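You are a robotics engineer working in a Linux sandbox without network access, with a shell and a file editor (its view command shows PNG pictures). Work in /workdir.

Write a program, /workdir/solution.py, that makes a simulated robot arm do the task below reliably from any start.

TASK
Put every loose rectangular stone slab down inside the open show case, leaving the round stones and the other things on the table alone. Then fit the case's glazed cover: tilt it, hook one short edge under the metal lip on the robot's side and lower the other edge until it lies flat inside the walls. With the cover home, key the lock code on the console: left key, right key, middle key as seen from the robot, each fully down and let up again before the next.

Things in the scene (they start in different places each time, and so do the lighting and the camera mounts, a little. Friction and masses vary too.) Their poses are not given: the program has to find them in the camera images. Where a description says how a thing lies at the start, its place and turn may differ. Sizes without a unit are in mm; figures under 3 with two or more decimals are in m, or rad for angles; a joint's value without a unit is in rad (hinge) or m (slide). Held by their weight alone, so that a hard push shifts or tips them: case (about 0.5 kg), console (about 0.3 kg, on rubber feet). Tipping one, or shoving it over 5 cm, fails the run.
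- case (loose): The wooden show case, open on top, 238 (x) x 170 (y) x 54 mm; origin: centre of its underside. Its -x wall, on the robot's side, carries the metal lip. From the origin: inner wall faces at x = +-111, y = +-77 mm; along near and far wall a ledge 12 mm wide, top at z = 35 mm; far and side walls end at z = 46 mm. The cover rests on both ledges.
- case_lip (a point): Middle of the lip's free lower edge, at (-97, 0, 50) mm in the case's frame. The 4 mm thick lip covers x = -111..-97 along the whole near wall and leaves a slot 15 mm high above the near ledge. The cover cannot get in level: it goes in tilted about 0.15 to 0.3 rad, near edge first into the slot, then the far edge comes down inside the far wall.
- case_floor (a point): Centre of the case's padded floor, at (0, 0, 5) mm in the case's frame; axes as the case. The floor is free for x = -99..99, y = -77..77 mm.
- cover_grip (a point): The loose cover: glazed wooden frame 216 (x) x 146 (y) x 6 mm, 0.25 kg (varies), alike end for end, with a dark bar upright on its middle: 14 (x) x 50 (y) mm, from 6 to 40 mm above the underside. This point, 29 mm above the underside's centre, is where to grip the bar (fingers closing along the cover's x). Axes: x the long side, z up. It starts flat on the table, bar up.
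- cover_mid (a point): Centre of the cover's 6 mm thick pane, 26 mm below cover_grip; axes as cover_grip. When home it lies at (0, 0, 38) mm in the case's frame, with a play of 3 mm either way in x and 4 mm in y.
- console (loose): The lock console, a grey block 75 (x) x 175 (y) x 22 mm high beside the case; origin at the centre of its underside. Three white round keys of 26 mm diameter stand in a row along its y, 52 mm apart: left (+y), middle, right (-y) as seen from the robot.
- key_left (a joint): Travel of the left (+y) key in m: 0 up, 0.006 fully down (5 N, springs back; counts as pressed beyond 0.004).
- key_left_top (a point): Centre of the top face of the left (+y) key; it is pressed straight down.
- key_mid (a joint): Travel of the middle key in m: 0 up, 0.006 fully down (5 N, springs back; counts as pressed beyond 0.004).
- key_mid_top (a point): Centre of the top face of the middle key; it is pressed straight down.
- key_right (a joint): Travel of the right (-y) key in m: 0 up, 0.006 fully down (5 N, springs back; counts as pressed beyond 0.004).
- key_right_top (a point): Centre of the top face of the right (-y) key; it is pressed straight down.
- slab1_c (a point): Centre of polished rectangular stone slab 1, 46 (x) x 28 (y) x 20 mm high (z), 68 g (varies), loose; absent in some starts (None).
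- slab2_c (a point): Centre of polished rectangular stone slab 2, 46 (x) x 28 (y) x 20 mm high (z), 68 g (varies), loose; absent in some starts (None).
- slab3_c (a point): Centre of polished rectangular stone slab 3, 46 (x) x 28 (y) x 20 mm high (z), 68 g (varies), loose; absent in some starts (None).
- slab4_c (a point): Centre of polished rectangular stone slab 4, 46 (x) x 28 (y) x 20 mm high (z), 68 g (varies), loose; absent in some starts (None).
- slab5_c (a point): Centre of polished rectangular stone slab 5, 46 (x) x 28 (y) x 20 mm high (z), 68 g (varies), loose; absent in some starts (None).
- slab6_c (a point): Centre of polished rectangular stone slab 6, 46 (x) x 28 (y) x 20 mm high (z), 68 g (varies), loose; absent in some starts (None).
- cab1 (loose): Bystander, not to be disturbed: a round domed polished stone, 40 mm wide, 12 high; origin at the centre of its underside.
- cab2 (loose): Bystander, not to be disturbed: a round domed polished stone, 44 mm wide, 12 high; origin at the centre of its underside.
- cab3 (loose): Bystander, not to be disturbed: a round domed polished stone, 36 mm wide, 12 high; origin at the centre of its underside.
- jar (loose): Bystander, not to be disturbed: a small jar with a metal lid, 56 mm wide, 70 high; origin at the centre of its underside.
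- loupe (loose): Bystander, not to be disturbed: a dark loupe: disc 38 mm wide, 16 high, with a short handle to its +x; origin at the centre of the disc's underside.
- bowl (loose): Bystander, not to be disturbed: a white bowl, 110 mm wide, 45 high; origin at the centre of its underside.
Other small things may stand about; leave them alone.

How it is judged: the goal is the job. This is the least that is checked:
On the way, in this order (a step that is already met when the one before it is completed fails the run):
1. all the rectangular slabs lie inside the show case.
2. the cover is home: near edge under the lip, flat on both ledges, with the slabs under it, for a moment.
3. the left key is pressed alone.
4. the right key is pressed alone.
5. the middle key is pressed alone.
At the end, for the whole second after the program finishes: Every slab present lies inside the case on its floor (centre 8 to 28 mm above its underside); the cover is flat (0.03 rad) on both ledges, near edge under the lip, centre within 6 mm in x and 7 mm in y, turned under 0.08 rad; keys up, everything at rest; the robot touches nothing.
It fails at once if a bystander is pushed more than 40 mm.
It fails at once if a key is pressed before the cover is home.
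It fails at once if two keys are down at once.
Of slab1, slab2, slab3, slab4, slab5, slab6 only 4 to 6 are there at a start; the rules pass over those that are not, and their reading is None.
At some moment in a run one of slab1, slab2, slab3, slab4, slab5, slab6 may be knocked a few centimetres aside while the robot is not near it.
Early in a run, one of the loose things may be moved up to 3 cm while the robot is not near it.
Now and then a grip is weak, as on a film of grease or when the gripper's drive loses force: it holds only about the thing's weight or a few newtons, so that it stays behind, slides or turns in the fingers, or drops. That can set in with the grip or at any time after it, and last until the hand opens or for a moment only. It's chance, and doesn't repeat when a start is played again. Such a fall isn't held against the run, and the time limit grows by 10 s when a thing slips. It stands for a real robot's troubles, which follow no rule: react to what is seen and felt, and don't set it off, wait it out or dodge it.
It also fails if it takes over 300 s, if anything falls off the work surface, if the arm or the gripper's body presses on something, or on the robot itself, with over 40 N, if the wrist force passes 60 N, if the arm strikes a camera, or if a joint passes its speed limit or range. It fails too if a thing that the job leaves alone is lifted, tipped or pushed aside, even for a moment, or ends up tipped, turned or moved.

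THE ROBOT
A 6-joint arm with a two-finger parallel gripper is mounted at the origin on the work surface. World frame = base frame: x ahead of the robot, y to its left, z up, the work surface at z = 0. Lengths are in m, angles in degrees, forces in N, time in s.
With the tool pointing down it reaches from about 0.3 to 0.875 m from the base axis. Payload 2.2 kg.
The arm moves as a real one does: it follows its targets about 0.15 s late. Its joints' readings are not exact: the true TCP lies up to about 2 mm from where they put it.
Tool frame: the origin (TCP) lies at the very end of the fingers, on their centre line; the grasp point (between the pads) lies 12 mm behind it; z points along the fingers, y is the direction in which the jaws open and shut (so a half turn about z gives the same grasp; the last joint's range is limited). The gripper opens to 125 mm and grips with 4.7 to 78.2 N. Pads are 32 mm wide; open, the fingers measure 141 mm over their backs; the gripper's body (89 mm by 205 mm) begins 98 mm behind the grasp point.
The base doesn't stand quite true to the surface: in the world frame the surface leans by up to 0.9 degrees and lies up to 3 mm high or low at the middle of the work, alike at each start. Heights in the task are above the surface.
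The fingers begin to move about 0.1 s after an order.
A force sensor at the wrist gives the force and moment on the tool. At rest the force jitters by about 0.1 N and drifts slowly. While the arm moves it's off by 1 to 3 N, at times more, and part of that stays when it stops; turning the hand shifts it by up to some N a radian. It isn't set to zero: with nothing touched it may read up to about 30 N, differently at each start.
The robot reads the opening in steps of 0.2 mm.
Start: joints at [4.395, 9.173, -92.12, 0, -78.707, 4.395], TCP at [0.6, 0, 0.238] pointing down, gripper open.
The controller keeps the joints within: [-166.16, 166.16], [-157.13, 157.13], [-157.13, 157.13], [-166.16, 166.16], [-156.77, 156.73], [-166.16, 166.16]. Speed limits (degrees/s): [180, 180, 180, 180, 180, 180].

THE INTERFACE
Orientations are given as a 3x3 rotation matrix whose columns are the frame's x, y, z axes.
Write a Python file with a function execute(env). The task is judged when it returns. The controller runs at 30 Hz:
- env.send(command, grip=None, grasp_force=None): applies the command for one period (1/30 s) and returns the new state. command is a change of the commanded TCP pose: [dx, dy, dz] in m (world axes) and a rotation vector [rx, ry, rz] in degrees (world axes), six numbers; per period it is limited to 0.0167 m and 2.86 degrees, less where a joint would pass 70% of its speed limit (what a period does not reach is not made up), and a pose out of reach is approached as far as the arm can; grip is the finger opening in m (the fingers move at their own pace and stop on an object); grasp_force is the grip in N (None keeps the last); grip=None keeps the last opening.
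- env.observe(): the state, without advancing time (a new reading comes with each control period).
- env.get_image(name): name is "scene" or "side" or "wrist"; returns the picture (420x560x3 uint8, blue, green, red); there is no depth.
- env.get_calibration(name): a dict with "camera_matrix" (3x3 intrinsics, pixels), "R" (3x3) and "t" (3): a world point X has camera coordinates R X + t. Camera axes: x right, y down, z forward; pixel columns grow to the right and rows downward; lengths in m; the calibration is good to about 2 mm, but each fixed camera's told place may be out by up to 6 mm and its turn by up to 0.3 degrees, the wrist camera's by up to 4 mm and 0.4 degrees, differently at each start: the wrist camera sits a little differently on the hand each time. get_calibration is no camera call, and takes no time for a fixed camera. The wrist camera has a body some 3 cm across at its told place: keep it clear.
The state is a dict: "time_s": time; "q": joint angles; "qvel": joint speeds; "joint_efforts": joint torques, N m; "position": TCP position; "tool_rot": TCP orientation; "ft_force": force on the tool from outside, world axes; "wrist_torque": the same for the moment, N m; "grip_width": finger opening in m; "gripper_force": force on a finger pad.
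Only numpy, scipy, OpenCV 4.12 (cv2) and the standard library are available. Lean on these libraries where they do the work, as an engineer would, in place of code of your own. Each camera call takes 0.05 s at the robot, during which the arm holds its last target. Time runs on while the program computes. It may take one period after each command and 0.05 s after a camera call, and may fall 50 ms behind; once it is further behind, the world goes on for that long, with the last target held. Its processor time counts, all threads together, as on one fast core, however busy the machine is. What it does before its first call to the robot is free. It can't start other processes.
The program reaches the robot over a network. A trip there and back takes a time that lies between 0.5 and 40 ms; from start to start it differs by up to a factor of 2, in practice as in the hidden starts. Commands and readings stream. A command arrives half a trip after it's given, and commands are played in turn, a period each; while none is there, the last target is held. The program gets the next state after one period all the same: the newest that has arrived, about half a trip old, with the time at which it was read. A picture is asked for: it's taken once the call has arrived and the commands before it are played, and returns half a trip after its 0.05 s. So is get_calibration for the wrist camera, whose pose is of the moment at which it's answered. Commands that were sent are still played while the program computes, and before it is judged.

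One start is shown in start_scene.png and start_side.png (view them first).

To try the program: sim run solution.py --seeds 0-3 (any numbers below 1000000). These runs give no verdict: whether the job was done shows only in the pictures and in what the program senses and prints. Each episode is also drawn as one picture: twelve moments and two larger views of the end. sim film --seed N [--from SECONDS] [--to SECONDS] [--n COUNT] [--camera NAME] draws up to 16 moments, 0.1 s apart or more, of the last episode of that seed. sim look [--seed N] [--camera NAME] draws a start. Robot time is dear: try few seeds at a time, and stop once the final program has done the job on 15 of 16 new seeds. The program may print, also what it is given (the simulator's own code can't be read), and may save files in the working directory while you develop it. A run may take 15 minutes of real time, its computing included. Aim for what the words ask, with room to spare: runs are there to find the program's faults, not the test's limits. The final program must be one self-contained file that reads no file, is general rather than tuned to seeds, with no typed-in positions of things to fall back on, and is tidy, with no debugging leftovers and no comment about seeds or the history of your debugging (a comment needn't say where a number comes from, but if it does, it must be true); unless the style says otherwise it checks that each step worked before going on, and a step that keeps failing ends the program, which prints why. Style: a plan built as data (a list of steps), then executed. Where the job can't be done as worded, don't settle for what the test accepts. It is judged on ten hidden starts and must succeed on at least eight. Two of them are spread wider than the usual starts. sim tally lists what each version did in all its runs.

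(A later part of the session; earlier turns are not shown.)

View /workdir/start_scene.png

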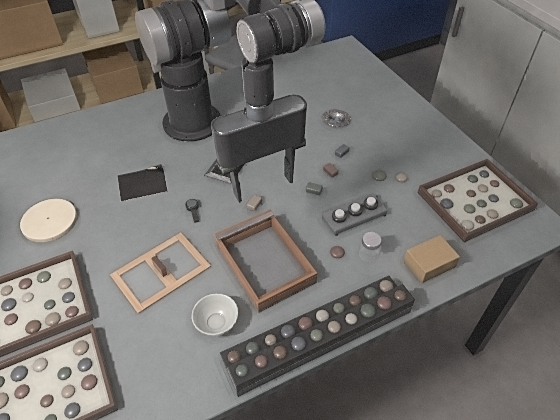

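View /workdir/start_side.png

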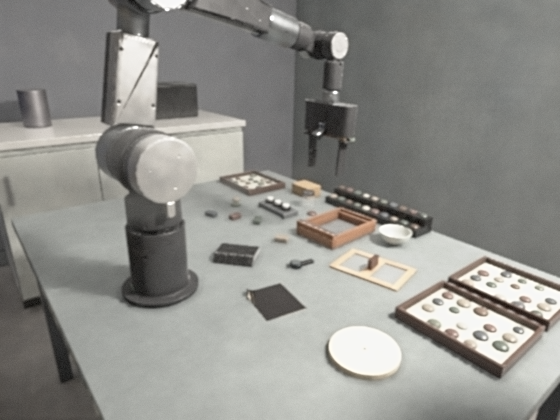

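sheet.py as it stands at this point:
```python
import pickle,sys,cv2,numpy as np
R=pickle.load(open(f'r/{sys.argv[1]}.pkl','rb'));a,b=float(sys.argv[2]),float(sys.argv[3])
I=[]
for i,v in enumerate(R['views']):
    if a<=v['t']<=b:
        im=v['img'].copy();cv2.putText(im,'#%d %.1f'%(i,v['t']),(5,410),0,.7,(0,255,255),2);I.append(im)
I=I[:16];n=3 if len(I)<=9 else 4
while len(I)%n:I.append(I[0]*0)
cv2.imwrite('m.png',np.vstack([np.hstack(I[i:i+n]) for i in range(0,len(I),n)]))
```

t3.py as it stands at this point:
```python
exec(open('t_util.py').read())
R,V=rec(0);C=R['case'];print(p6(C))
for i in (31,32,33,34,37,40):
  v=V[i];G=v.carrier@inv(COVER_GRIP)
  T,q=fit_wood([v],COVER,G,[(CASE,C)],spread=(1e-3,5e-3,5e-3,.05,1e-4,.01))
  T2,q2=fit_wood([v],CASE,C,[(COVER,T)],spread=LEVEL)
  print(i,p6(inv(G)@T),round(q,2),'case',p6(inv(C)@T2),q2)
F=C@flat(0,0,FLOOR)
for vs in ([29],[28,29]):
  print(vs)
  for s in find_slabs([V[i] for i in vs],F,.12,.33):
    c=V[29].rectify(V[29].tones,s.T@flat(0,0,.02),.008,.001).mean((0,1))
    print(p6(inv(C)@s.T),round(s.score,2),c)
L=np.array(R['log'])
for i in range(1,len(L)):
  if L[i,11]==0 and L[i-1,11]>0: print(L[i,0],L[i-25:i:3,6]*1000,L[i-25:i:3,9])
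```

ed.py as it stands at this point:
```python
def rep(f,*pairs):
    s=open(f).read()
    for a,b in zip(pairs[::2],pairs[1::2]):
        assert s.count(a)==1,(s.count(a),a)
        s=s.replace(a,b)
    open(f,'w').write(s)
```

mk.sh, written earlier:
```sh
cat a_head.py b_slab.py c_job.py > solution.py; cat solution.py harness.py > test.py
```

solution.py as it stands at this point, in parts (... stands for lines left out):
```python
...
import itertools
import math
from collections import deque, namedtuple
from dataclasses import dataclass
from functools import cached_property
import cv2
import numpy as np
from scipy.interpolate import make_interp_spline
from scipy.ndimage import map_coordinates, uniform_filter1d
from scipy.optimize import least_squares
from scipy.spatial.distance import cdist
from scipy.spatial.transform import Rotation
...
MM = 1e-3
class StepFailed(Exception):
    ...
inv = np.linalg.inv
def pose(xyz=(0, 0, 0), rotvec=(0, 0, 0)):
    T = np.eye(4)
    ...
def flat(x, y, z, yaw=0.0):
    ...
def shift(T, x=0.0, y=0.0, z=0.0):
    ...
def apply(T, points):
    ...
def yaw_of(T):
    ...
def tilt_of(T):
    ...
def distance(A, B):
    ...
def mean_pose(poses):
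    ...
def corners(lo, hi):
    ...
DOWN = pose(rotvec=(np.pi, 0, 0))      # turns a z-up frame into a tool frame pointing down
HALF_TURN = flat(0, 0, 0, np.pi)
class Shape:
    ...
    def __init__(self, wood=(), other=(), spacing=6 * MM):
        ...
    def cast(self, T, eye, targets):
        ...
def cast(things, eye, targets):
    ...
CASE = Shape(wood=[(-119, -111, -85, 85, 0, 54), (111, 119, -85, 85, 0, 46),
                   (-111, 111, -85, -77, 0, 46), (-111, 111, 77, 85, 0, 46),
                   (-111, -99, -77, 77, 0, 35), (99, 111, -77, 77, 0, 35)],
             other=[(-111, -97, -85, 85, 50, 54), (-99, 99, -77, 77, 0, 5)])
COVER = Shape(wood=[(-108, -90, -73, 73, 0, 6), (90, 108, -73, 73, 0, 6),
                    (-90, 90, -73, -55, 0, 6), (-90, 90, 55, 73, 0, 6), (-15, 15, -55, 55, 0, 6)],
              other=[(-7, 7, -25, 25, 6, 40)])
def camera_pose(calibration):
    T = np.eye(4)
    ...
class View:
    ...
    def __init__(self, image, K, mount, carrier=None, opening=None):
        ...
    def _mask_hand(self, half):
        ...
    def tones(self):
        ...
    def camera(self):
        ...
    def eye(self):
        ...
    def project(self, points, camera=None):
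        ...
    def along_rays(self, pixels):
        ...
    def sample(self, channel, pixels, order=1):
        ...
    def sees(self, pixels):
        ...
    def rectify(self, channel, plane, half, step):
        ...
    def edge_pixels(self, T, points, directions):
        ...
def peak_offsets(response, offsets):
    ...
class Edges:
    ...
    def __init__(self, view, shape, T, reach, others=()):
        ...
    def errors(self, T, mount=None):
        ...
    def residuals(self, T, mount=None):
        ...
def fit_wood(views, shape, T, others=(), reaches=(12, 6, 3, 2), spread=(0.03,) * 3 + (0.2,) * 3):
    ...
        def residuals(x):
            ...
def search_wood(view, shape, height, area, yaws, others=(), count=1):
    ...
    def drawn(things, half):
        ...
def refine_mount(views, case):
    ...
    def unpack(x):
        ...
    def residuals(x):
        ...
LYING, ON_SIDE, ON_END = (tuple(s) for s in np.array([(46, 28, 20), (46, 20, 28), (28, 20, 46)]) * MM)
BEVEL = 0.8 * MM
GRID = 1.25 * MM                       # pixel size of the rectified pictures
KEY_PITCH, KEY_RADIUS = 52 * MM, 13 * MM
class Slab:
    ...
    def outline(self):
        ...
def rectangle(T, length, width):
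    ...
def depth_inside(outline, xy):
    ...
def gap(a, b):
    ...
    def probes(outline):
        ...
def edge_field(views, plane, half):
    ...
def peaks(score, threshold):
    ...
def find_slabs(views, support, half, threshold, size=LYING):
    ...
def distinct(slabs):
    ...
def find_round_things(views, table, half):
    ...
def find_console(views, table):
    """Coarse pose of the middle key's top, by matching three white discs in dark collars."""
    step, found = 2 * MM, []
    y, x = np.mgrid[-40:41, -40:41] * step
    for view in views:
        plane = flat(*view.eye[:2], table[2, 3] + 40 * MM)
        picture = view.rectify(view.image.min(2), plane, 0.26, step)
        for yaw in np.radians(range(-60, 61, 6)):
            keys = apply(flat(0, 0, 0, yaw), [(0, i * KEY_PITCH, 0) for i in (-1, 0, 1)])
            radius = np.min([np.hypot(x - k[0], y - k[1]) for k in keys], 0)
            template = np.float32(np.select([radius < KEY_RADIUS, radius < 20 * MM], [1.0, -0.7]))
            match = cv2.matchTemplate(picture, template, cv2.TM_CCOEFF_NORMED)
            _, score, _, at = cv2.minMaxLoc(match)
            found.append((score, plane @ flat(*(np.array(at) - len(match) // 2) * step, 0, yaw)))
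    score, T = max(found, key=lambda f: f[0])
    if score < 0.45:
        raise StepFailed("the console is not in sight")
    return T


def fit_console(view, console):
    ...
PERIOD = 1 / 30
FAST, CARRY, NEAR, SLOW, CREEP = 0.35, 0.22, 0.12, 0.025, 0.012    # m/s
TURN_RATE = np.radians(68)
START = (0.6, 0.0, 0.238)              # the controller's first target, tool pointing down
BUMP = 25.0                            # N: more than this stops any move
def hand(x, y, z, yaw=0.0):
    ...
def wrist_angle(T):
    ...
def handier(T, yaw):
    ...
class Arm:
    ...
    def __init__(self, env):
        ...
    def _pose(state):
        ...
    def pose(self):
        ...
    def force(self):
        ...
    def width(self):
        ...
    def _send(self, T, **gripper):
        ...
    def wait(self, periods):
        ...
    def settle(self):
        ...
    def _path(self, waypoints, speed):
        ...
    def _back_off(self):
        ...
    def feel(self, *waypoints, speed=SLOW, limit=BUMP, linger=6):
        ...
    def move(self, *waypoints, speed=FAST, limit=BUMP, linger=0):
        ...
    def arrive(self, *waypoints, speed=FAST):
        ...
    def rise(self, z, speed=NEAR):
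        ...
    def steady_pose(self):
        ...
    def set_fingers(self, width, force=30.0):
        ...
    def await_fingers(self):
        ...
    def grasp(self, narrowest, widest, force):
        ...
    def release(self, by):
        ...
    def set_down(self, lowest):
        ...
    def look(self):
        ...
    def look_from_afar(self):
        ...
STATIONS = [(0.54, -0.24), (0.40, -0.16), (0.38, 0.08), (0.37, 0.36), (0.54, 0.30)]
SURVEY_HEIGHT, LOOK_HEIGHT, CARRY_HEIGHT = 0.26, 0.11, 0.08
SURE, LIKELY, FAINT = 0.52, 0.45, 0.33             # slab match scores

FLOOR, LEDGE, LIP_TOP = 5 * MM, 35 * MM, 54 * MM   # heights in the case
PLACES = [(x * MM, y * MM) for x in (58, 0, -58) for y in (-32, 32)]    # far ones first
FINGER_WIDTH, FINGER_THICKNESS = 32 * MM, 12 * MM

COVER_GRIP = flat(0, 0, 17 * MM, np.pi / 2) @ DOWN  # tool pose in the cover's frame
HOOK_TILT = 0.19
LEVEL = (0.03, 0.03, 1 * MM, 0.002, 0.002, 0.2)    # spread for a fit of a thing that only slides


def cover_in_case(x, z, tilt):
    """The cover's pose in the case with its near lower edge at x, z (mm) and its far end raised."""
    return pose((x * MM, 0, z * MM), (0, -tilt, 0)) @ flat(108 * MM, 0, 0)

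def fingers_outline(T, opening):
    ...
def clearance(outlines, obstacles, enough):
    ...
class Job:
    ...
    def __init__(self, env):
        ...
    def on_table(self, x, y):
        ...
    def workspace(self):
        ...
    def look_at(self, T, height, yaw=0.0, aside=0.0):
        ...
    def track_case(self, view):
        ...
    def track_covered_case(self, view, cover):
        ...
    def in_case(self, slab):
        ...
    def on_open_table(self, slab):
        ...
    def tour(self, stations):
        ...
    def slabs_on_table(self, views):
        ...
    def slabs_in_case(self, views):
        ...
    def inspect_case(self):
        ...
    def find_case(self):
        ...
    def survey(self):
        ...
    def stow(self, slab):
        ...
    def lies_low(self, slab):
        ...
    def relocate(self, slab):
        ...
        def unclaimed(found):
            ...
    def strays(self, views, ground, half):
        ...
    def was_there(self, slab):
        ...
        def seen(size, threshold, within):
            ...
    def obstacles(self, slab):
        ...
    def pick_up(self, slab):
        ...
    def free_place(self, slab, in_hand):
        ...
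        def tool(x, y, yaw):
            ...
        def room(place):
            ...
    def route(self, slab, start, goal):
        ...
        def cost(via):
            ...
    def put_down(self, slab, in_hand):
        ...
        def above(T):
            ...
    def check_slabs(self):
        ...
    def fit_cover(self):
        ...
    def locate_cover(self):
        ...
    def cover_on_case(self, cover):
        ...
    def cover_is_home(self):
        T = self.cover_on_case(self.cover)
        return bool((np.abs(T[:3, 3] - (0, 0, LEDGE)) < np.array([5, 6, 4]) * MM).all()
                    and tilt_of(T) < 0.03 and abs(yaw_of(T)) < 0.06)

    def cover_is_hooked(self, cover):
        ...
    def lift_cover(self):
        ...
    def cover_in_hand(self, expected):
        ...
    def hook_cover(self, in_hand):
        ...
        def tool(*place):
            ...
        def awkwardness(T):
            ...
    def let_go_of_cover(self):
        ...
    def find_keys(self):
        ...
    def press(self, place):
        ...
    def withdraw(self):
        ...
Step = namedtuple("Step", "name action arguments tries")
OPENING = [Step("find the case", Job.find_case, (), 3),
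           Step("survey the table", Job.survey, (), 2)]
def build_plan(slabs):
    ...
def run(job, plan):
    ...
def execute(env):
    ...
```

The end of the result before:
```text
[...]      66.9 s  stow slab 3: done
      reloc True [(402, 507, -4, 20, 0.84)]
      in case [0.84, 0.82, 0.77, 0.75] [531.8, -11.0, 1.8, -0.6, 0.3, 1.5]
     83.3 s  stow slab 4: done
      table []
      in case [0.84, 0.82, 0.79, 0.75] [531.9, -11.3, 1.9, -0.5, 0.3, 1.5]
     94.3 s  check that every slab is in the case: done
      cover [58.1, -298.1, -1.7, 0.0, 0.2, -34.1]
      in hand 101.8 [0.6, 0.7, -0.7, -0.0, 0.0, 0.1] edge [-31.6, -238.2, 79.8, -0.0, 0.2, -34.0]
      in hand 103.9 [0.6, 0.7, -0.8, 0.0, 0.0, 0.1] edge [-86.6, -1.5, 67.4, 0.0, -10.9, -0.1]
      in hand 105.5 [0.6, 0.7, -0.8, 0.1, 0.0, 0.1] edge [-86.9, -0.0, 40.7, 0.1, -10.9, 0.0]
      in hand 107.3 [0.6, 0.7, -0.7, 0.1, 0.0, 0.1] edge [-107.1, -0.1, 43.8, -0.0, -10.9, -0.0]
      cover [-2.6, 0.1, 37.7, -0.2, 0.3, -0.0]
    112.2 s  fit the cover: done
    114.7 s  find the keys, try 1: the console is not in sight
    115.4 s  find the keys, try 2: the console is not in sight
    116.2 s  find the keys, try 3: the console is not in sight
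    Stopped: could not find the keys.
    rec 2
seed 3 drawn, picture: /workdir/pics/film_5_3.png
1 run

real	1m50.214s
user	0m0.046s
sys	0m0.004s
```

```bash
cd /workdir; python3 sheet.py 2 94 115.5; cat > t3.py <<'E'
exec(open('t_util.py').read())
R,V=rec(2);C=R['table'];print(p6(C),p6(R['case']),p6(R['console']))
for i,(v,r) in enumerate(zip(V,R['views'])):
 if 101<r['t']<113:
  G=v.carrier@inv(COVER_GRIP) if r['w']>.005 else R['cover']
  T,q=fit_wood([v],COVER,G,[(CASE,C)],spread=(1e-3,5e-3,5e-3,.05,1e-4,.01))
  T2,q2=fit_wood([v],CASE,C,[(COVER,T)],spread=LEVEL)
  print(i,p6(inv(C)@T),round(q,2),'case',p6(inv(C)@T2),q2)
L=np.array(R['log']);L[:,1:7]*=1000;L[:,10]*=1000
print(L[(L[:,0]>105)&(L[:,0]<110.5)][::3].round(1))
E
python3 t3.py
```

View /workdir/m.png

```text
[532.0, -11.0, 1.9, -0.7, 0.3, 1.5] [531.1, -11.0, 1.0, -0.5, 0.3, 1.5] [517.5, 276.1, 41.9, 0.0, 0.0, -6.0]
27 [57.9, -298.9, 78.3, 0.1, 0.4, -34.0] 0.98 case [0.0, 2.2, 0.0, -0.0, 0.0, -0.1] 0.0
28 [19.2, -1.4, 87.6, 0.2, -10.9, -0.2] 0.97 case [-0.2, 0.7, -0.2, 0.3, -0.0, -0.0] 0.8387096774193549
29 [19.0, 0.6, 60.8, 0.3, -10.8, -0.0] 0.97 case [-0.1, 0.8, -0.3, 0.2, -0.0, -0.0] 0.8088235294117647
30 [-2.3, 0.6, 58.9, 0.3, -10.9, -0.1] 0.97 case [-1.6, 1.0, -5.3, 0.3, -0.0, -0.0] 0.981651376146789
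31 [-3.5, -0.0, 36.8, 0.0, 0.4, 0.0] 0.96 case [-0.9, -0.0, -0.9, 0.1, -0.0, 0.1] 0.9819277108433735
[[105.  547.3 -10.   82.2 547.4  -9.9  86.7   1.5   0.3  -3.1  13.8  60. ]
 [105.1 547.3 -10.   79.8 547.4  -9.8  84.2   2.    0.2  -3.1  13.8  60. ]
 [105.2 547.3 -10.   79.3 547.3  -9.8  81.8   1.9  -0.3  -3.1  13.8  60. ]
 [105.3 547.3 -10.   79.3 547.   -9.9  80.1   1.4  -0.   -3.7  13.8  60. ]
 [105.4 547.3 -10.   79.3 547.3  -9.8  79.9   1.4   0.1  -3.1  13.8  60. ]
 [105.6 546.5 -10.   79.3 547.4  -9.8  79.9   1.4  -0.   -3.2  13.8  60. ]
 [105.7 544.  -10.   79.3 547.2  -9.9  79.7   2.   -0.   -2.8  13.8  60. ]
 [105.8 541.5 -10.   79.2 544.9 -10.3  78.9   1.4  -1.1  -3.6  13.8  60. ]
 [105.9 539.  -10.1  79.1 542.6 -10.2  79.1   1.4  -0.2  -3.5  13.8  60. ]
 [106.  536.5 -10.1  79.  540.3 -10.2  79.4   1.8   0.3  -3.4  13.8  60. ]
 [106.1 534.1 -10.2  78.9 537.9 -10.2  79.5   1.1  -0.2  -3.   13.8  60. ]
 [106.2 533.4 -10.2  78.9 535.6 -10.2  79.5   1.3  -0.4  -3.3  13.8  60. ]
 [106.3 533.4 -10.2  78.9 533.9 -10.2  79.4   1.1  -0.4  -3.5  13.8  60. ]
 [106.4 533.2 -10.2  78.8 533.5 -10.2  79.4   1.6  -0.3  -3.1  13.8  60. ]
 [106.5 532.2 -10.3  78.7 533.5 -10.2  79.4   1.1  -0.2  -3.4  13.8  60. ]
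 [106.6 531.  -10.3  78.6 532.9 -10.2  79.3   1.3  -0.2  -3.2  13.8  60. ]
 [106.7 529.8 -10.3  78.4 531.7 -10.3  79.1   1.2  -0.4  -3.5  13.8  60. ]
 [106.8 528.6 -10.3  78.3 530.4 -10.3  79.    1.4  -0.2  -3.3  13.8  60. ]
 [106.9 527.4 -10.4  78.1 529.4 -10.3  78.9   1.7  -0.2  -3.   13.8  60. ]
 [107.  526.2 -10.4  77.9 528.2 -10.3  78.7   1.5  -0.2  -3.1  13.8  60. ]
 [107.1 525.9 -10.4  77.9 527.  -10.4  78.6   1.4  -0.3  -3.1  13.8  60. ]
 [107.2 525.9 -10.4  77.9 526.1 -10.4  78.4   1.2  -0.3  -3.4  13.8  60. ]
 [107.4 525.8 -10.4  77.6 526.  -10.4  78.5   1.5  -0.   -3.2  13.8  60. ]
 [107.5 525.3 -10.4  75.5 526.  -10.4  78.4   1.1  -0.1  -3.   13.8  60. ]
 [107.6 524.9 -10.4  73.  526.2 -10.3  77.8   1.9  -0.3  -2.9  13.8  60. ]
 [107.7 525.4 -10.4  70.6 525.4 -10.4  75.8   1.1  -0.4  -3.   13.8  60. ]
 [107.8 526.1 -10.4  68.2 525.5 -10.4  72.8   1.7  -0.6   1.1  13.8  60.1]
 [107.9 526.8 -10.4  65.8 526.3 -10.1  70.7   2.   -2.1   3.1  13.8  60.1]
 [108.  526.5 -10.1  69.9 527.  -10.1  68.2   1.5  -2.6   4.6  13.8  60.2]
 [108.1 526.5 -10.1  69.9 527.  -10.   67.7   2.4  -1.2  -2.9  13.8  60. ]
 [108.2 526.5 -10.1  69.9 526.7  -9.5  68.8   2.8  -0.3  -3.9  13.8  60. ]
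 [108.3 526.5 -10.1  69.9 526.7  -9.5  69.3   3.3   0.2  -4.3  13.8  60. ]
 [108.4 526.6 -10.1  69.5 526.7  -9.6  69.6   3.6   0.4  -4.2  13.8  60. ]
 [108.5 526.8 -10.1  68.3 526.7  -9.7  70.1   3.6   0.3  -5.   13.8  60. ]
 [108.6 527.  -10.1  67.1 526.9  -9.9  70.1   2.7   0.6  -3.6  13.8  60. ]
 [108.7 527.2 -10.2  66.  527.1 -10.1  68.9   3.1   0.5  -2.   13.8  60. ]
 [108.8 527.5 -10.2  64.8 527.2 -10.3  67.4   2.2  -0.6  -2.4  13.8  60. ]
 [108.9 527.7 -10.2  63.6 527.4 -10.3  66.1   2.5   0.5  -1.4  13.8  60. ]
 [109.  527.9 -10.2  62.4 527.5 -10.3  64.8   2.6  -0.3  -2.7  13.8  60. ]
 [109.1 528.1 -10.2  61.2 527.7 -10.3  63.5   3.   -0.1  -2.1  13.8  60. ]
 [109.2 528.4 -10.3  60.1 527.8 -10.3  62.3   2.2   0.1  -2.4  13.8  60. ]
 [109.3 528.6 -10.3  58.9 527.9 -10.2  61.1   2.5   0.1  -2.9  13.8  60. ]
 [109.4 528.8 -10.3  57.7 528.  -10.2  59.9   2.3  -0.3  -2.1  13.8  60. ]
 [109.5 529.  -10.3  56.5 528.3 -10.3  58.9   1.5   0.   -1.2  13.8  60. ]
 [109.6 529.2 -10.3  55.4 528.5 -10.3  57.9   1.1   0.2   0.4  13.8  60. ]
 [109.7 528.5 -10.3  57.9 528.7 -10.3  56.9   1.3   0.7   1.4  13.8  60.1]
 [109.8 528.5 -10.3  57.9 528.6 -10.3  57.3   1.6  -0.1  -3.1  13.8  60. ]
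 [109.9 528.5 -10.3  57.9 528.4 -10.3  57.6   1.6  -0.1  -3.2  13.8  60. ]
 [110.  528.5 -10.3  57.9 528.4 -10.3  57.7   1.8  -0.1  -3.1  14.   30. ]
 [110.1 528.5 -10.3  57.9 528.3 -10.4  58.1   0.9  -0.1  -0.1  18.3   0. ]
 [110.2 528.5 -10.3  57.9 528.9 -10.3  58.6   1.6  -0.2   0.   36.1   0. ]
 [110.3 528.5 -10.3  57.9 528.8 -10.3  58.5   1.4  -0.1   0.   39.6   0. ]
 [110.4 528.5 -10.3  57.9 528.9 -10.3  58.6   1.4  -0.1  -0.2  40.    0. ]
 [110.5 528.4 -10.3  59.  528.9 -10.3  58.7   1.5  -0.1  -0.   40.    0. ]]
```

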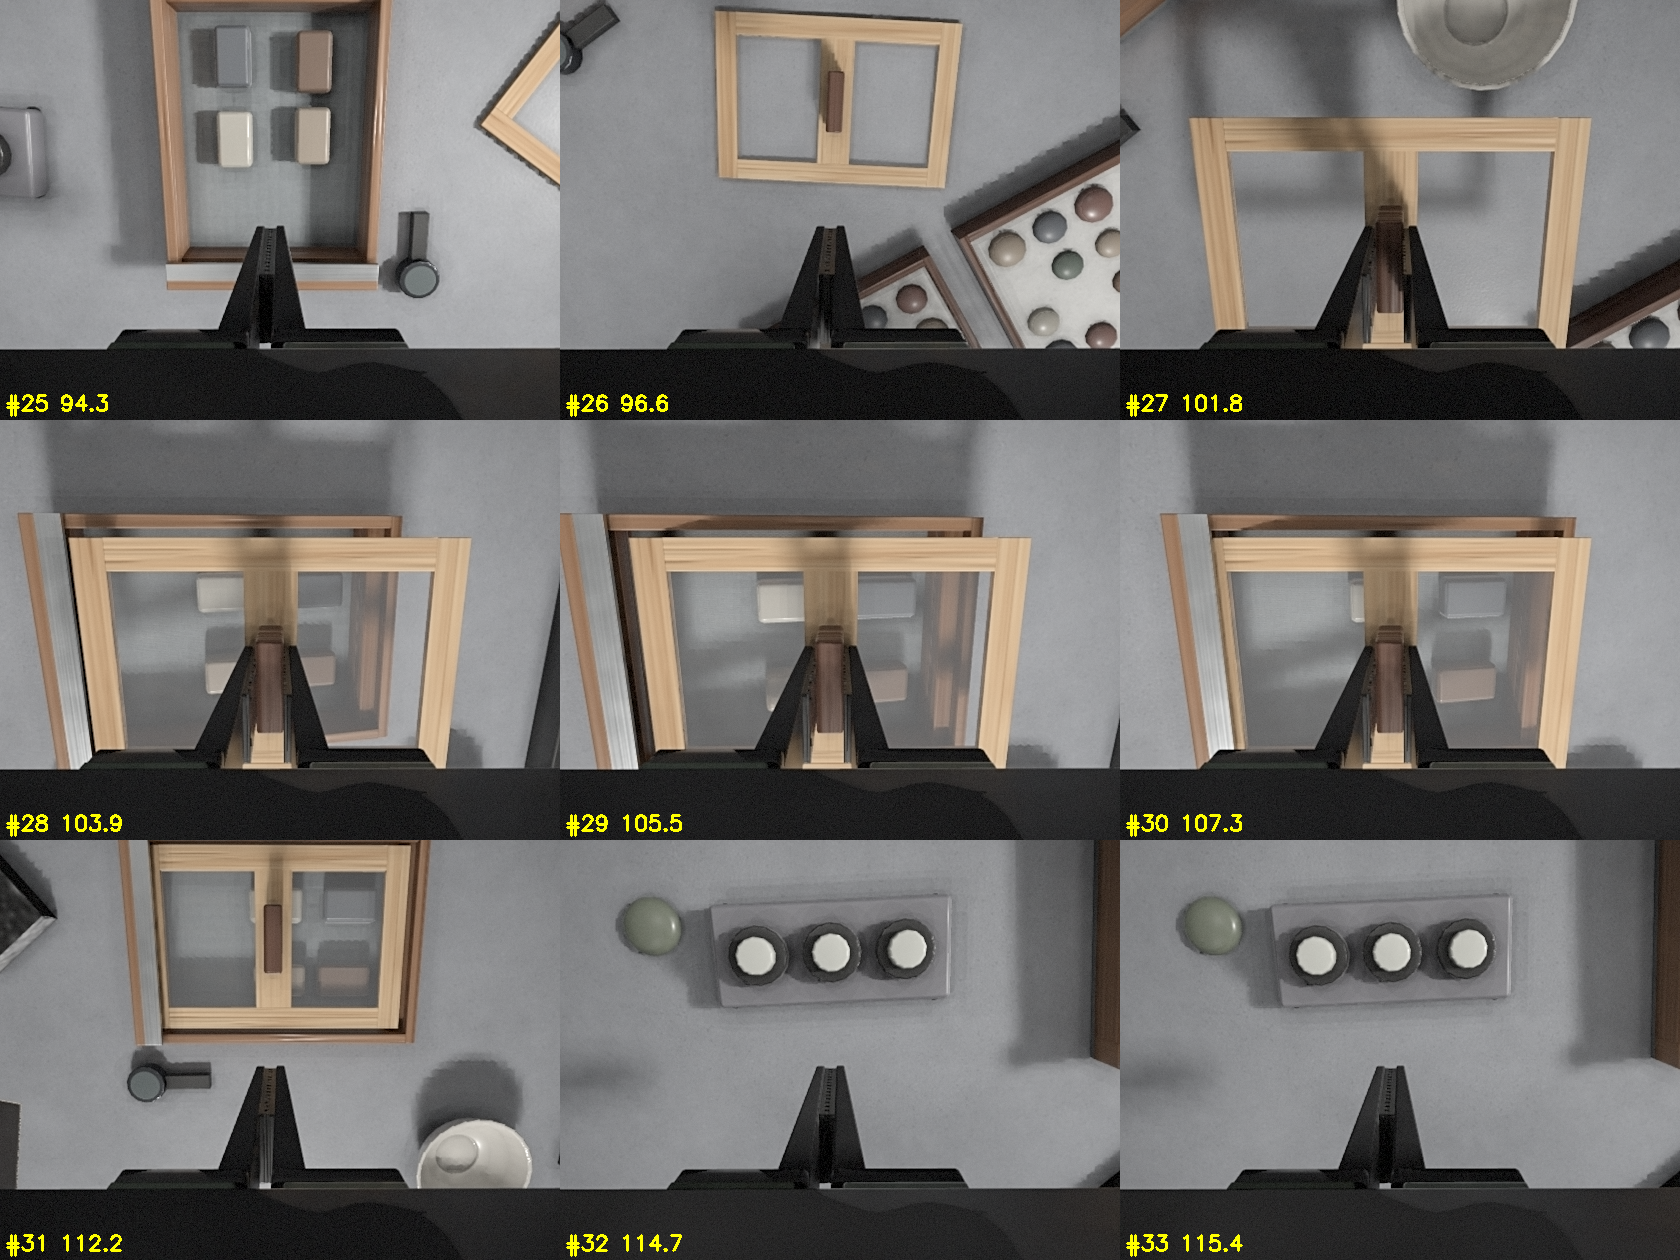

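```bash
cd /workdir; python3 - <<'E'
from ed import rep
s=open('b_slab.py').read()
a=s.index('    step, found = 2 * MM, []');b=s.index('    score, T = max(found')
s=s[:a]+'''    step, found = 2 * MM, []
    template = np.float32(np.hypot(*np.mgrid[-8:9, -8:9]) * step < KEY_RADIUS)
    for view in views:
        plane = flat(*view.eye[:2], table[2, 3] + 42 * MM)
        picture = view.rectify(view.image.min(2), plane, 0.26, step)
        disc = cv2.matchTemplate(picture, template, cv2.TM_CCOEFF_NORMED)
        for yaw in np.radians(range(-60, 61, 3)):
            pitch = np.int32(np.round(np.array([np.cos(yaw), -np.sin(yaw)]) * KEY_PITCH / step))
            row = np.min([np.roll(disc, i * pitch, (0, 1)) for i in (-1, 0, 1)], 0)
            _, score, _, at = cv2.minMaxLoc(row)
            found.append((score, plane @ flat(*(np.array(at) - len(row) // 2) * step, 0, yaw)))
'''+s[b:]
s=s.replace('score < 0.45','score < 0.65')
open('b_slab.py','w').write(s)
rep('c_job.py','LEVEL = (0.03, 0.03, 1 * MM, 0.002, 0.002, 0.2)    #','LEVEL = (0.03, 0.03, 1e-5, 1e-5, 1e-5, 0.2)        #','np.array([5, 6, 4])','np.array([5, 6, 4.5])')
E
sh mk.sh; cat > t3.py <<'E'
exec(open('t_util.py').read())
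exec(open('solution.py').read().replace("    if score < 0.65","    print(score,end=' ')\n    if 0"))
for k in (0,2):
  R,V=rec(k)
  for v in V[3:8]+V[-1:]: print(p6(find_console([v],flat(0,0,.002))))
c=find_console([v],R['table']);print(p6(fit_console(v,c)))
E
python3 t3.py;  time sim run test.py --seeds 4-5
```

```text
0.45461371541023254 [714.7, -186.4, 44.0, 0.0, 0.0, 0.0]
0.44920796155929565 [546.5, -55.5, 44.0, 0.0, 0.0, -9.0]
0.46235132217407227 [544.1, -91.5, 44.0, 0.0, 0.0, -12.0]
0.3850138485431671 [416.3, 202.2, 44.0, 0.0, 0.0, 57.0]
0.8816791772842407 [645.9, 201.8, 44.0, 0.0, 0.0, -6.0]
0.4408649802207947 [610.3, -75.8, 44.0, 0.0, 0.0, -33.0]
0.4354947507381439 [712.3, -222.6, 44.0, 0.0, 0.0, 0.0]
0.38938382267951965 [524.4, 63.0, 44.0, 0.0, 0.0, 60.0]
0.4489724040031433 [488.1, 190.5, 44.0, 0.0, 0.0, 39.0]
0.8098579049110413 [516.4, 276.3, 44.0, 0.0, 0.0, -3.0]
0.8523991107940674 [517.5, 276.1, 44.0, 0.0, 0.0, -3.0]
0.8418685793876648 [516.8, 275.3, 44.0, 0.0, 0.0, -3.0]
0.8431700468063354 [517.7, 275.6, 42.8, 0.0, 0.0, -3.4]
seed 4: ran (128.4 s, 11.15 s of it while the program computed)
  peaks (forces smoothed over 0.04 s; joint_speed as a share of its limit): {'wrist_N': 21.8, 'joint_speed': 0.54}
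  printed:
     15.5 s  find the case: done
      table [(500, 330, 1, 20, 0.73), (384, 281, 2, 20, 0.69), (476, 175, 2, 20, 0.68), (437, 397, 1, 20, 0.66)]
     23.7 s  survey the table: done
      reloc True [(476, 175, 2, 20, 0.77)]
      in case [0.8] [634.9, -50.2, 2.0, -0.3, 0.3, -7.0]
     41.7 s  stow slab 1: done
      reloc True [(500, 330, 1, 20, 0.78)]
      in case [0.8, 0.76] [634.9, -50.2, 2.0, -0.3, 0.3, -7.0]
     57.5 s  stow slab 2: done
      reloc True [(382, 282, 2, 20, 0.8)]
      in case [0.84, 0.79, 0.78] [634.8, -50.2, 2.0, -0.3, 0.3, -7.0]
     73.3 s  stow slab 3: done
      reloc True [(437, 397, 1, 20, 0.75)]
      in case [0.84, 0.78, 0.78, 0.76] [634.8, -50.2, 2.0, -0.3, 0.3, -7.0]
     89.7 s  stow slab 4: done
      table []
      in case [0.84, 0.79, 0.78, 0.77] [634.7, -50.3, 2.0, -0.3, 0.3, -7.0]
    100.3 s  check that every slab is in the case: done
      cover [-164.2, -281.7, -1.3, 0.2, 0.2, -44.4]
      in hand 107.2 [0.5, 1.0, -0.6, -0.3, 0.0, 0.2] edge [-241.6, -206.1, 79.9, -0.1, 0.2, -44.2]
      in hand 109.6 [0.3, 1.0, -0.4, -0.2, 0.0, 0.2] edge [-87.7, -1.2, 66.7, 0.1, -10.9, -0.1]
      in hand 111.0 [0.3, 1.0, -0.6, -0.2, 0.0, 0.2] edge [-86.8, -0.2, 40.5, -0.1, -10.9, 0.0]
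      in hand 112.8 [0.3, 0.9, -0.7, -0.2, 0.0, 0.2] edge [-108.5, 0.1, 38.9, 0.0, -10.9, -0.0]
      cover [-0.0, -0.1, 37.3, -0.5, -0.2, -0.0]
    117.2 s  fit the cover: done
      keys [611.5, 221.5, 43.0, 0.0, 0.0, -3.0]
    119.6 s  find the keys: done
    123.8 s  press the left key, try 1: the key did not go down
    127.1 s  press the left key, try 2: the key did not go down
    Stopped: could not press the left key.
    rec 3
seed 5: ran (134.21 s, 13.07 s of it while the program computed)
  peaks (forces smoothed over 0.04 s; joint_speed as a share of its limit): {'wrist_N': 30.85, 'joint_speed': 0.52}
  printed:
     16.8 s  find the case: done
      table [(516, 174, 3, 20, 0.75), (483, -44, 3, 20, 0.71), (456, 322, 2, 20, 0.67), (429, 23, 3, 20, 0.63)]
     24.7 s  survey the table: done
      reloc True [(483, -44, 3, 20, 0.76)]
      in case [0.79] [678.8, -46.7, 2.8, -0.2, 0.2, -3.9]
     43.3 s  stow slab 1: done
      reloc True [(428, 24, 3, 20, 0.76)]
      in case [0.83, 0.79] [678.7, -46.7, 2.8, -0.2, 0.2, -3.9]
     58.9 s  stow slab 2: done
      reloc True [(517, 174, 3, 20, 0.82)]
      in case [0.83, 0.81, 0.77] [678.9, -46.8, 2.8, -0.2, 0.2, -3.9]
     74.2 s  stow slab 3: done
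      reloc True [(456, 322, 2, 20, 0.77)]
      in case [0.81, 0.8, 0.74, 0.78] [678.9, -46.7, 2.8, -0.2, 0.2, -3.9]
     90.2 s  stow slab 4: done
      table []
      in case [0.82, 0.81, 0.8, 0.74] [678.7, -46.9, 2.8, -0.2, 0.2, -3.9]
    100.2 s  check that every slab is in the case: done
      cover [-146.8, -255.2, -0.2, -0.1, -0.2, -70.0]
      in hand 106.9 [-0.1, 0.4, -0.8, -0.0, 0.0, -0.0] edge [-184.1, -153.5, 80.1, -0.2, -0.2, -70.1]
      in hand 109.2 [-0.5, 0.5, 0.1, -0.2, -0.0, -0.1] edge [-87.6, -0.1, 67.4, -0.1, -10.9, 0.0]
      in hand 110.7 [-0.5, 0.5, 0.1, -0.3, 0.0, -0.1] edge [-86.9, -0.0, 40.7, -0.1, -10.9, 0.0]
      in hand 112.5 [-0.4, 0.5, 0.0, -0.1, 0.0, -0.1] edge [-108.5, 0.2, 38.9, 0.2, -10.9, -0.0]
      cover [0.1, -0.2, 36.3, -0.4, 0.5, -0.0]
    116.8 s  fit the cover: done
      keys [637.7, 211.9, 43.7, 0.0, 0.0, -6.1]
    119.2 s  find the keys: done
    123.5 s  press the left key: done
    127.8 s  press the right key: done
    131.5 s  press the middle key: done
    132.9 s  withdraw: done
    The job is done.
    rec 4
seed 4 drawn, picture: /workdir/pics/film_7_4.png
seed 5 drawn, picture: /workdir/pics/film_7_5.png
2 run

real	2m45.030s
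user	0m0.042s
sys	0m0.013s
```

```bash
cd /workdir; cat > t3.py <<'E'
exec(open('t_util.py').read())
for k,a,b in ((3,120.8,123.6),(4,120.5,123.2),(4,125,127.4)):
  R,V=rec(k)
  L=np.array(R['log']);L[:,1:7]*=1000;L[:,10]*=1000
  print(L[(L[:,0]>a)&(L[:,0]<b)][::2][:,[0,3,6,7,8,9]].round(1))
E
python3 t3.py; sim film --seed 4 --from 121 --to 124 --n 6 --camera wrist
```

View /workdir/pics/film_7_5.png

```text
[[120.8  63.   66.   -8.5  -0.8  -4. ]
 [120.9  63.   64.2  -8.1  -0.1  -3.6]
 [120.9  63.   63.4  -8.3  -0.5  -3. ]
 [121.   63.   63.5  -8.4   0.   -3.2]
 [121.1  63.   63.9  -8.6  -0.5  -3.1]
 [121.1  63.   64.   -8.3  -0.5  -2.9]
 [121.2  62.7  64.   -8.7  -0.8  -3.1]
 [121.3  61.3  63.9  -8.7  -0.8  -3.1]
 [121.3  59.6  63.5  -8.3  -0.8  -2.6]
 [121.4  58.   62.7  -8.4  -0.9  -2.3]
 [121.5  56.3  61.4  -8.6  -0.6  -3.1]
 [121.5  54.6  60.1  -8.8  -0.5  -3.3]
 [121.6  53.   58.6  -8.2  -0.8  -3.4]
 [121.7  51.3  56.6  -8.6  -0.3  -2.8]
 [121.7  49.6  54.5  -8.7  -1.   -3.3]
 [121.8  48.2  52.7  -9.1  -0.6  -3.1]
 [121.9  48.   51.   -8.3  -0.3  -3.2]
 [121.9  48.   49.5  -9.1  -0.3  -3.2]
 [122.   48.   48.7  -8.5  -0.7  -3.6]
 [122.1  48.   48.6  -8.8  -0.5  -2.9]
 [122.1  47.6  48.7  -8.6  -0.7  -2.8]
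 [122.2  46.8  48.6  -8.8  -0.9  -2.9]
 [122.3  46.   48.5  -8.6  -0.7  -3. ]
 [122.3  45.2  47.8  -8.9  -0.6  -2.4]
 [122.4  44.4  47.   -8.8  -0.8  -1.6]
 [122.5  43.6  46.4  -8.9  -0.9  -1. ]
 [122.5  42.8  45.6  -9.   -0.9  -0.6]
 [122.6  42.   44.8  -9.6  -0.9  -0.3]
 [122.7  41.2  44.   -9.3  -1.    0.3]
 [122.7  40.4  43.2  -9.5  -0.8   0.7]
 [122.8  39.6  42.4  -9.5  -0.7   0.9]
 [122.9  38.8  41.6  -9.9  -0.7   1.8]
 [122.9  38.   41.1 -10.7  -0.9   6.3]
 [123.   41.1  41.  -11.5  -1.5   8.6]
 [123.1  41.1  41.  -11.7  -1.2   9.2]
 [123.1  41.1  41.  -11.9  -1.5   9. ]
 [123.2  41.1  41.  -11.5  -1.2   7.9]
 [123.3  41.1  41.  -11.1  -1.1   7.1]
 [123.3  41.6  41.  -10.9  -1.1   7. ]
 [123.4  43.4  41.1 -10.7  -0.9   6.7]
 [123.5  47.3  41.1  -9.7  -0.9   3.7]
 [123.5  52.7  41.6  -8.1   0.2   0.4]]
[[120.5  63.7  64.8   2.   -8.3  -2. ]
 [120.6  63.7  64.2   1.6  -8.4  -1.8]
 [120.6  63.7  64.3   1.5  -8.4  -2. ]
 [120.7  63.7  64.7   1.4  -9.   -2. ]
 [120.8  63.7  64.8   1.7  -8.4  -2.3]
 [120.8  63.5  64.8   1.4  -8.5  -2.3]
 [120.9  62.1  64.7   1.5  -8.6  -2.3]
 [121.   60.4  64.4   1.2  -8.5  -2. ]
 [121.   58.7  63.5   1.5  -8.5  -1.9]
 [121.1  57.1  62.2   1.2  -8.4  -1.9]
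 [121.2  55.4  60.9   1.5  -8.7  -2. ]
 [121.2  53.7  59.4   2.   -8.5  -2.1]
 [121.3  52.1  57.4   1.5  -9.1  -1.9]
 [121.4  50.4  55.3   2.1  -8.4  -1.9]
 [121.4  49.   53.4   2.3  -8.4  -1.5]
 [121.5  48.7  51.8   2.3  -8.3  -2.2]
 [121.6  48.7  50.3   1.4  -8.8  -2.5]
 [121.6  48.7  49.4   1.3  -8.5  -2.4]
 [121.7  48.7  49.3   1.4  -8.5  -2.2]
 [121.8  48.3  49.5   1.6  -8.8  -2.2]
 [121.8  47.5  49.4   1.6  -8.7  -2.3]
 [121.9  46.7  49.2   1.8  -8.7  -1.9]
 [122.   45.9  48.6   2.   -8.8  -2.1]
 [122.   45.1  47.7   1.5  -9.1  -2. ]
 [122.1  44.3  46.8   1.5  -8.9  -0.6]
 [122.2  43.5  46.4   1.1  -8.8   0.1]
 [122.2  42.7  45.6   0.8  -9.3   0.1]
 [122.3  41.9  44.8   0.8  -8.8   0.8]
 [122.4  41.1  44.    0.9  -8.6   1. ]
 [122.4  40.3  43.2   0.5  -8.9   1.5]
 [122.5  39.5  42.4   0.4  -9.    2.1]
 [122.6  38.7  41.6   0.3  -9.4   2.1]
 [122.6  37.9  41.   -0.3  -8.9   6.8]
 [122.7  37.1  41.   -1.5  -9.4   9. ]
 [122.8  41.   40.9  -2.3  -9.5  11.1]
 [122.8  41.   41.   -2.4  -9.5  10.8]
 [122.9  41.   41.   -1.9  -9.5   9.2]
 [123.   41.   41.   -1.4  -9.3   8. ]
 [123.   41.1  41.   -1.3  -9.4   7.5]
 [123.1  42.1  41.   -1.1  -9.1   7.2]
 [123.2  45.   41.   -0.7  -9.1   6.1]]
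[[125.   63.7  64.2   1.7  -8.4  -2.2]
 [125.1  63.5  64.2   1.6  -8.4  -2.3]
 [125.2  62.1  64.2   1.6  -8.6  -2.2]
 [125.2  60.4  64.    1.5  -8.5  -2.3]
 [125.3  58.7  63.8   1.5  -8.6  -1.6]
 [125.4  57.1  62.8   2.4  -9.2  -1.9]
 [125.4  55.4  60.8   1.8  -9.2  -1.8]
 [125.5  53.7  58.7   1.2  -9.3  -2. ]
 [125.6  52.1  56.8   1.7  -8.7  -2.5]
 [125.6  50.4  55.    1.6  -8.9  -2.1]
 [125.7  49.   53.3   1.8  -8.4  -2.1]
 [125.8  48.7  51.6   1.7  -8.6  -2. ]
 [125.8  48.7  50.2   2.5  -8.7  -2.1]
 [125.9  48.7  49.4   1.6  -8.8  -2.3]
 [126.   48.7  49.3   1.7  -8.7  -2.2]
 [126.   48.3  49.4   1.6  -8.7  -2. ]
 [126.1  47.5  49.3   1.6  -8.6  -2.1]
 [126.2  46.7  49.2   1.7  -8.6  -2.1]
 [126.2  45.9  48.7   1.6  -8.5  -2.2]
 [126.3  45.1  47.7   1.2  -9.   -1.9]
 [126.4  44.3  47.    1.4  -8.3  -0.6]
 [126.4  43.5  46.4   1.3  -8.6   0.3]
 [126.5  42.7  45.5   0.9  -8.6   0.2]
 [126.6  41.9  44.8   1.1  -8.3   0.7]
 [126.6  41.1  44.    1.3  -8.4   1.2]
 [126.7  40.3  43.2   1.   -8.5   1.9]
 [126.8  39.5  42.4   0.8  -8.6   2. ]
 [126.8  38.7  41.6   0.3  -8.6   2.7]
 [126.9  37.9  41.3  -0.6  -8.9   5.2]
 [127.   41.2  41.2  -1.7  -8.8   9.7]
 [127.   41.2  41.2  -2.2  -8.7  11.5]
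 [127.1  41.2  41.2  -1.8  -8.8  10.8]
 [127.2  41.2  41.2  -1.4  -8.7   8.7]
 [127.2  41.2  41.2  -1.   -8.8   7.9]
 [127.3  41.7  41.3  -0.9  -8.6   7.8]
 [127.4  43.5  41.3  -0.7  -8.6   7.3]]
picture: /workdir/pics/part_0_4.png
```

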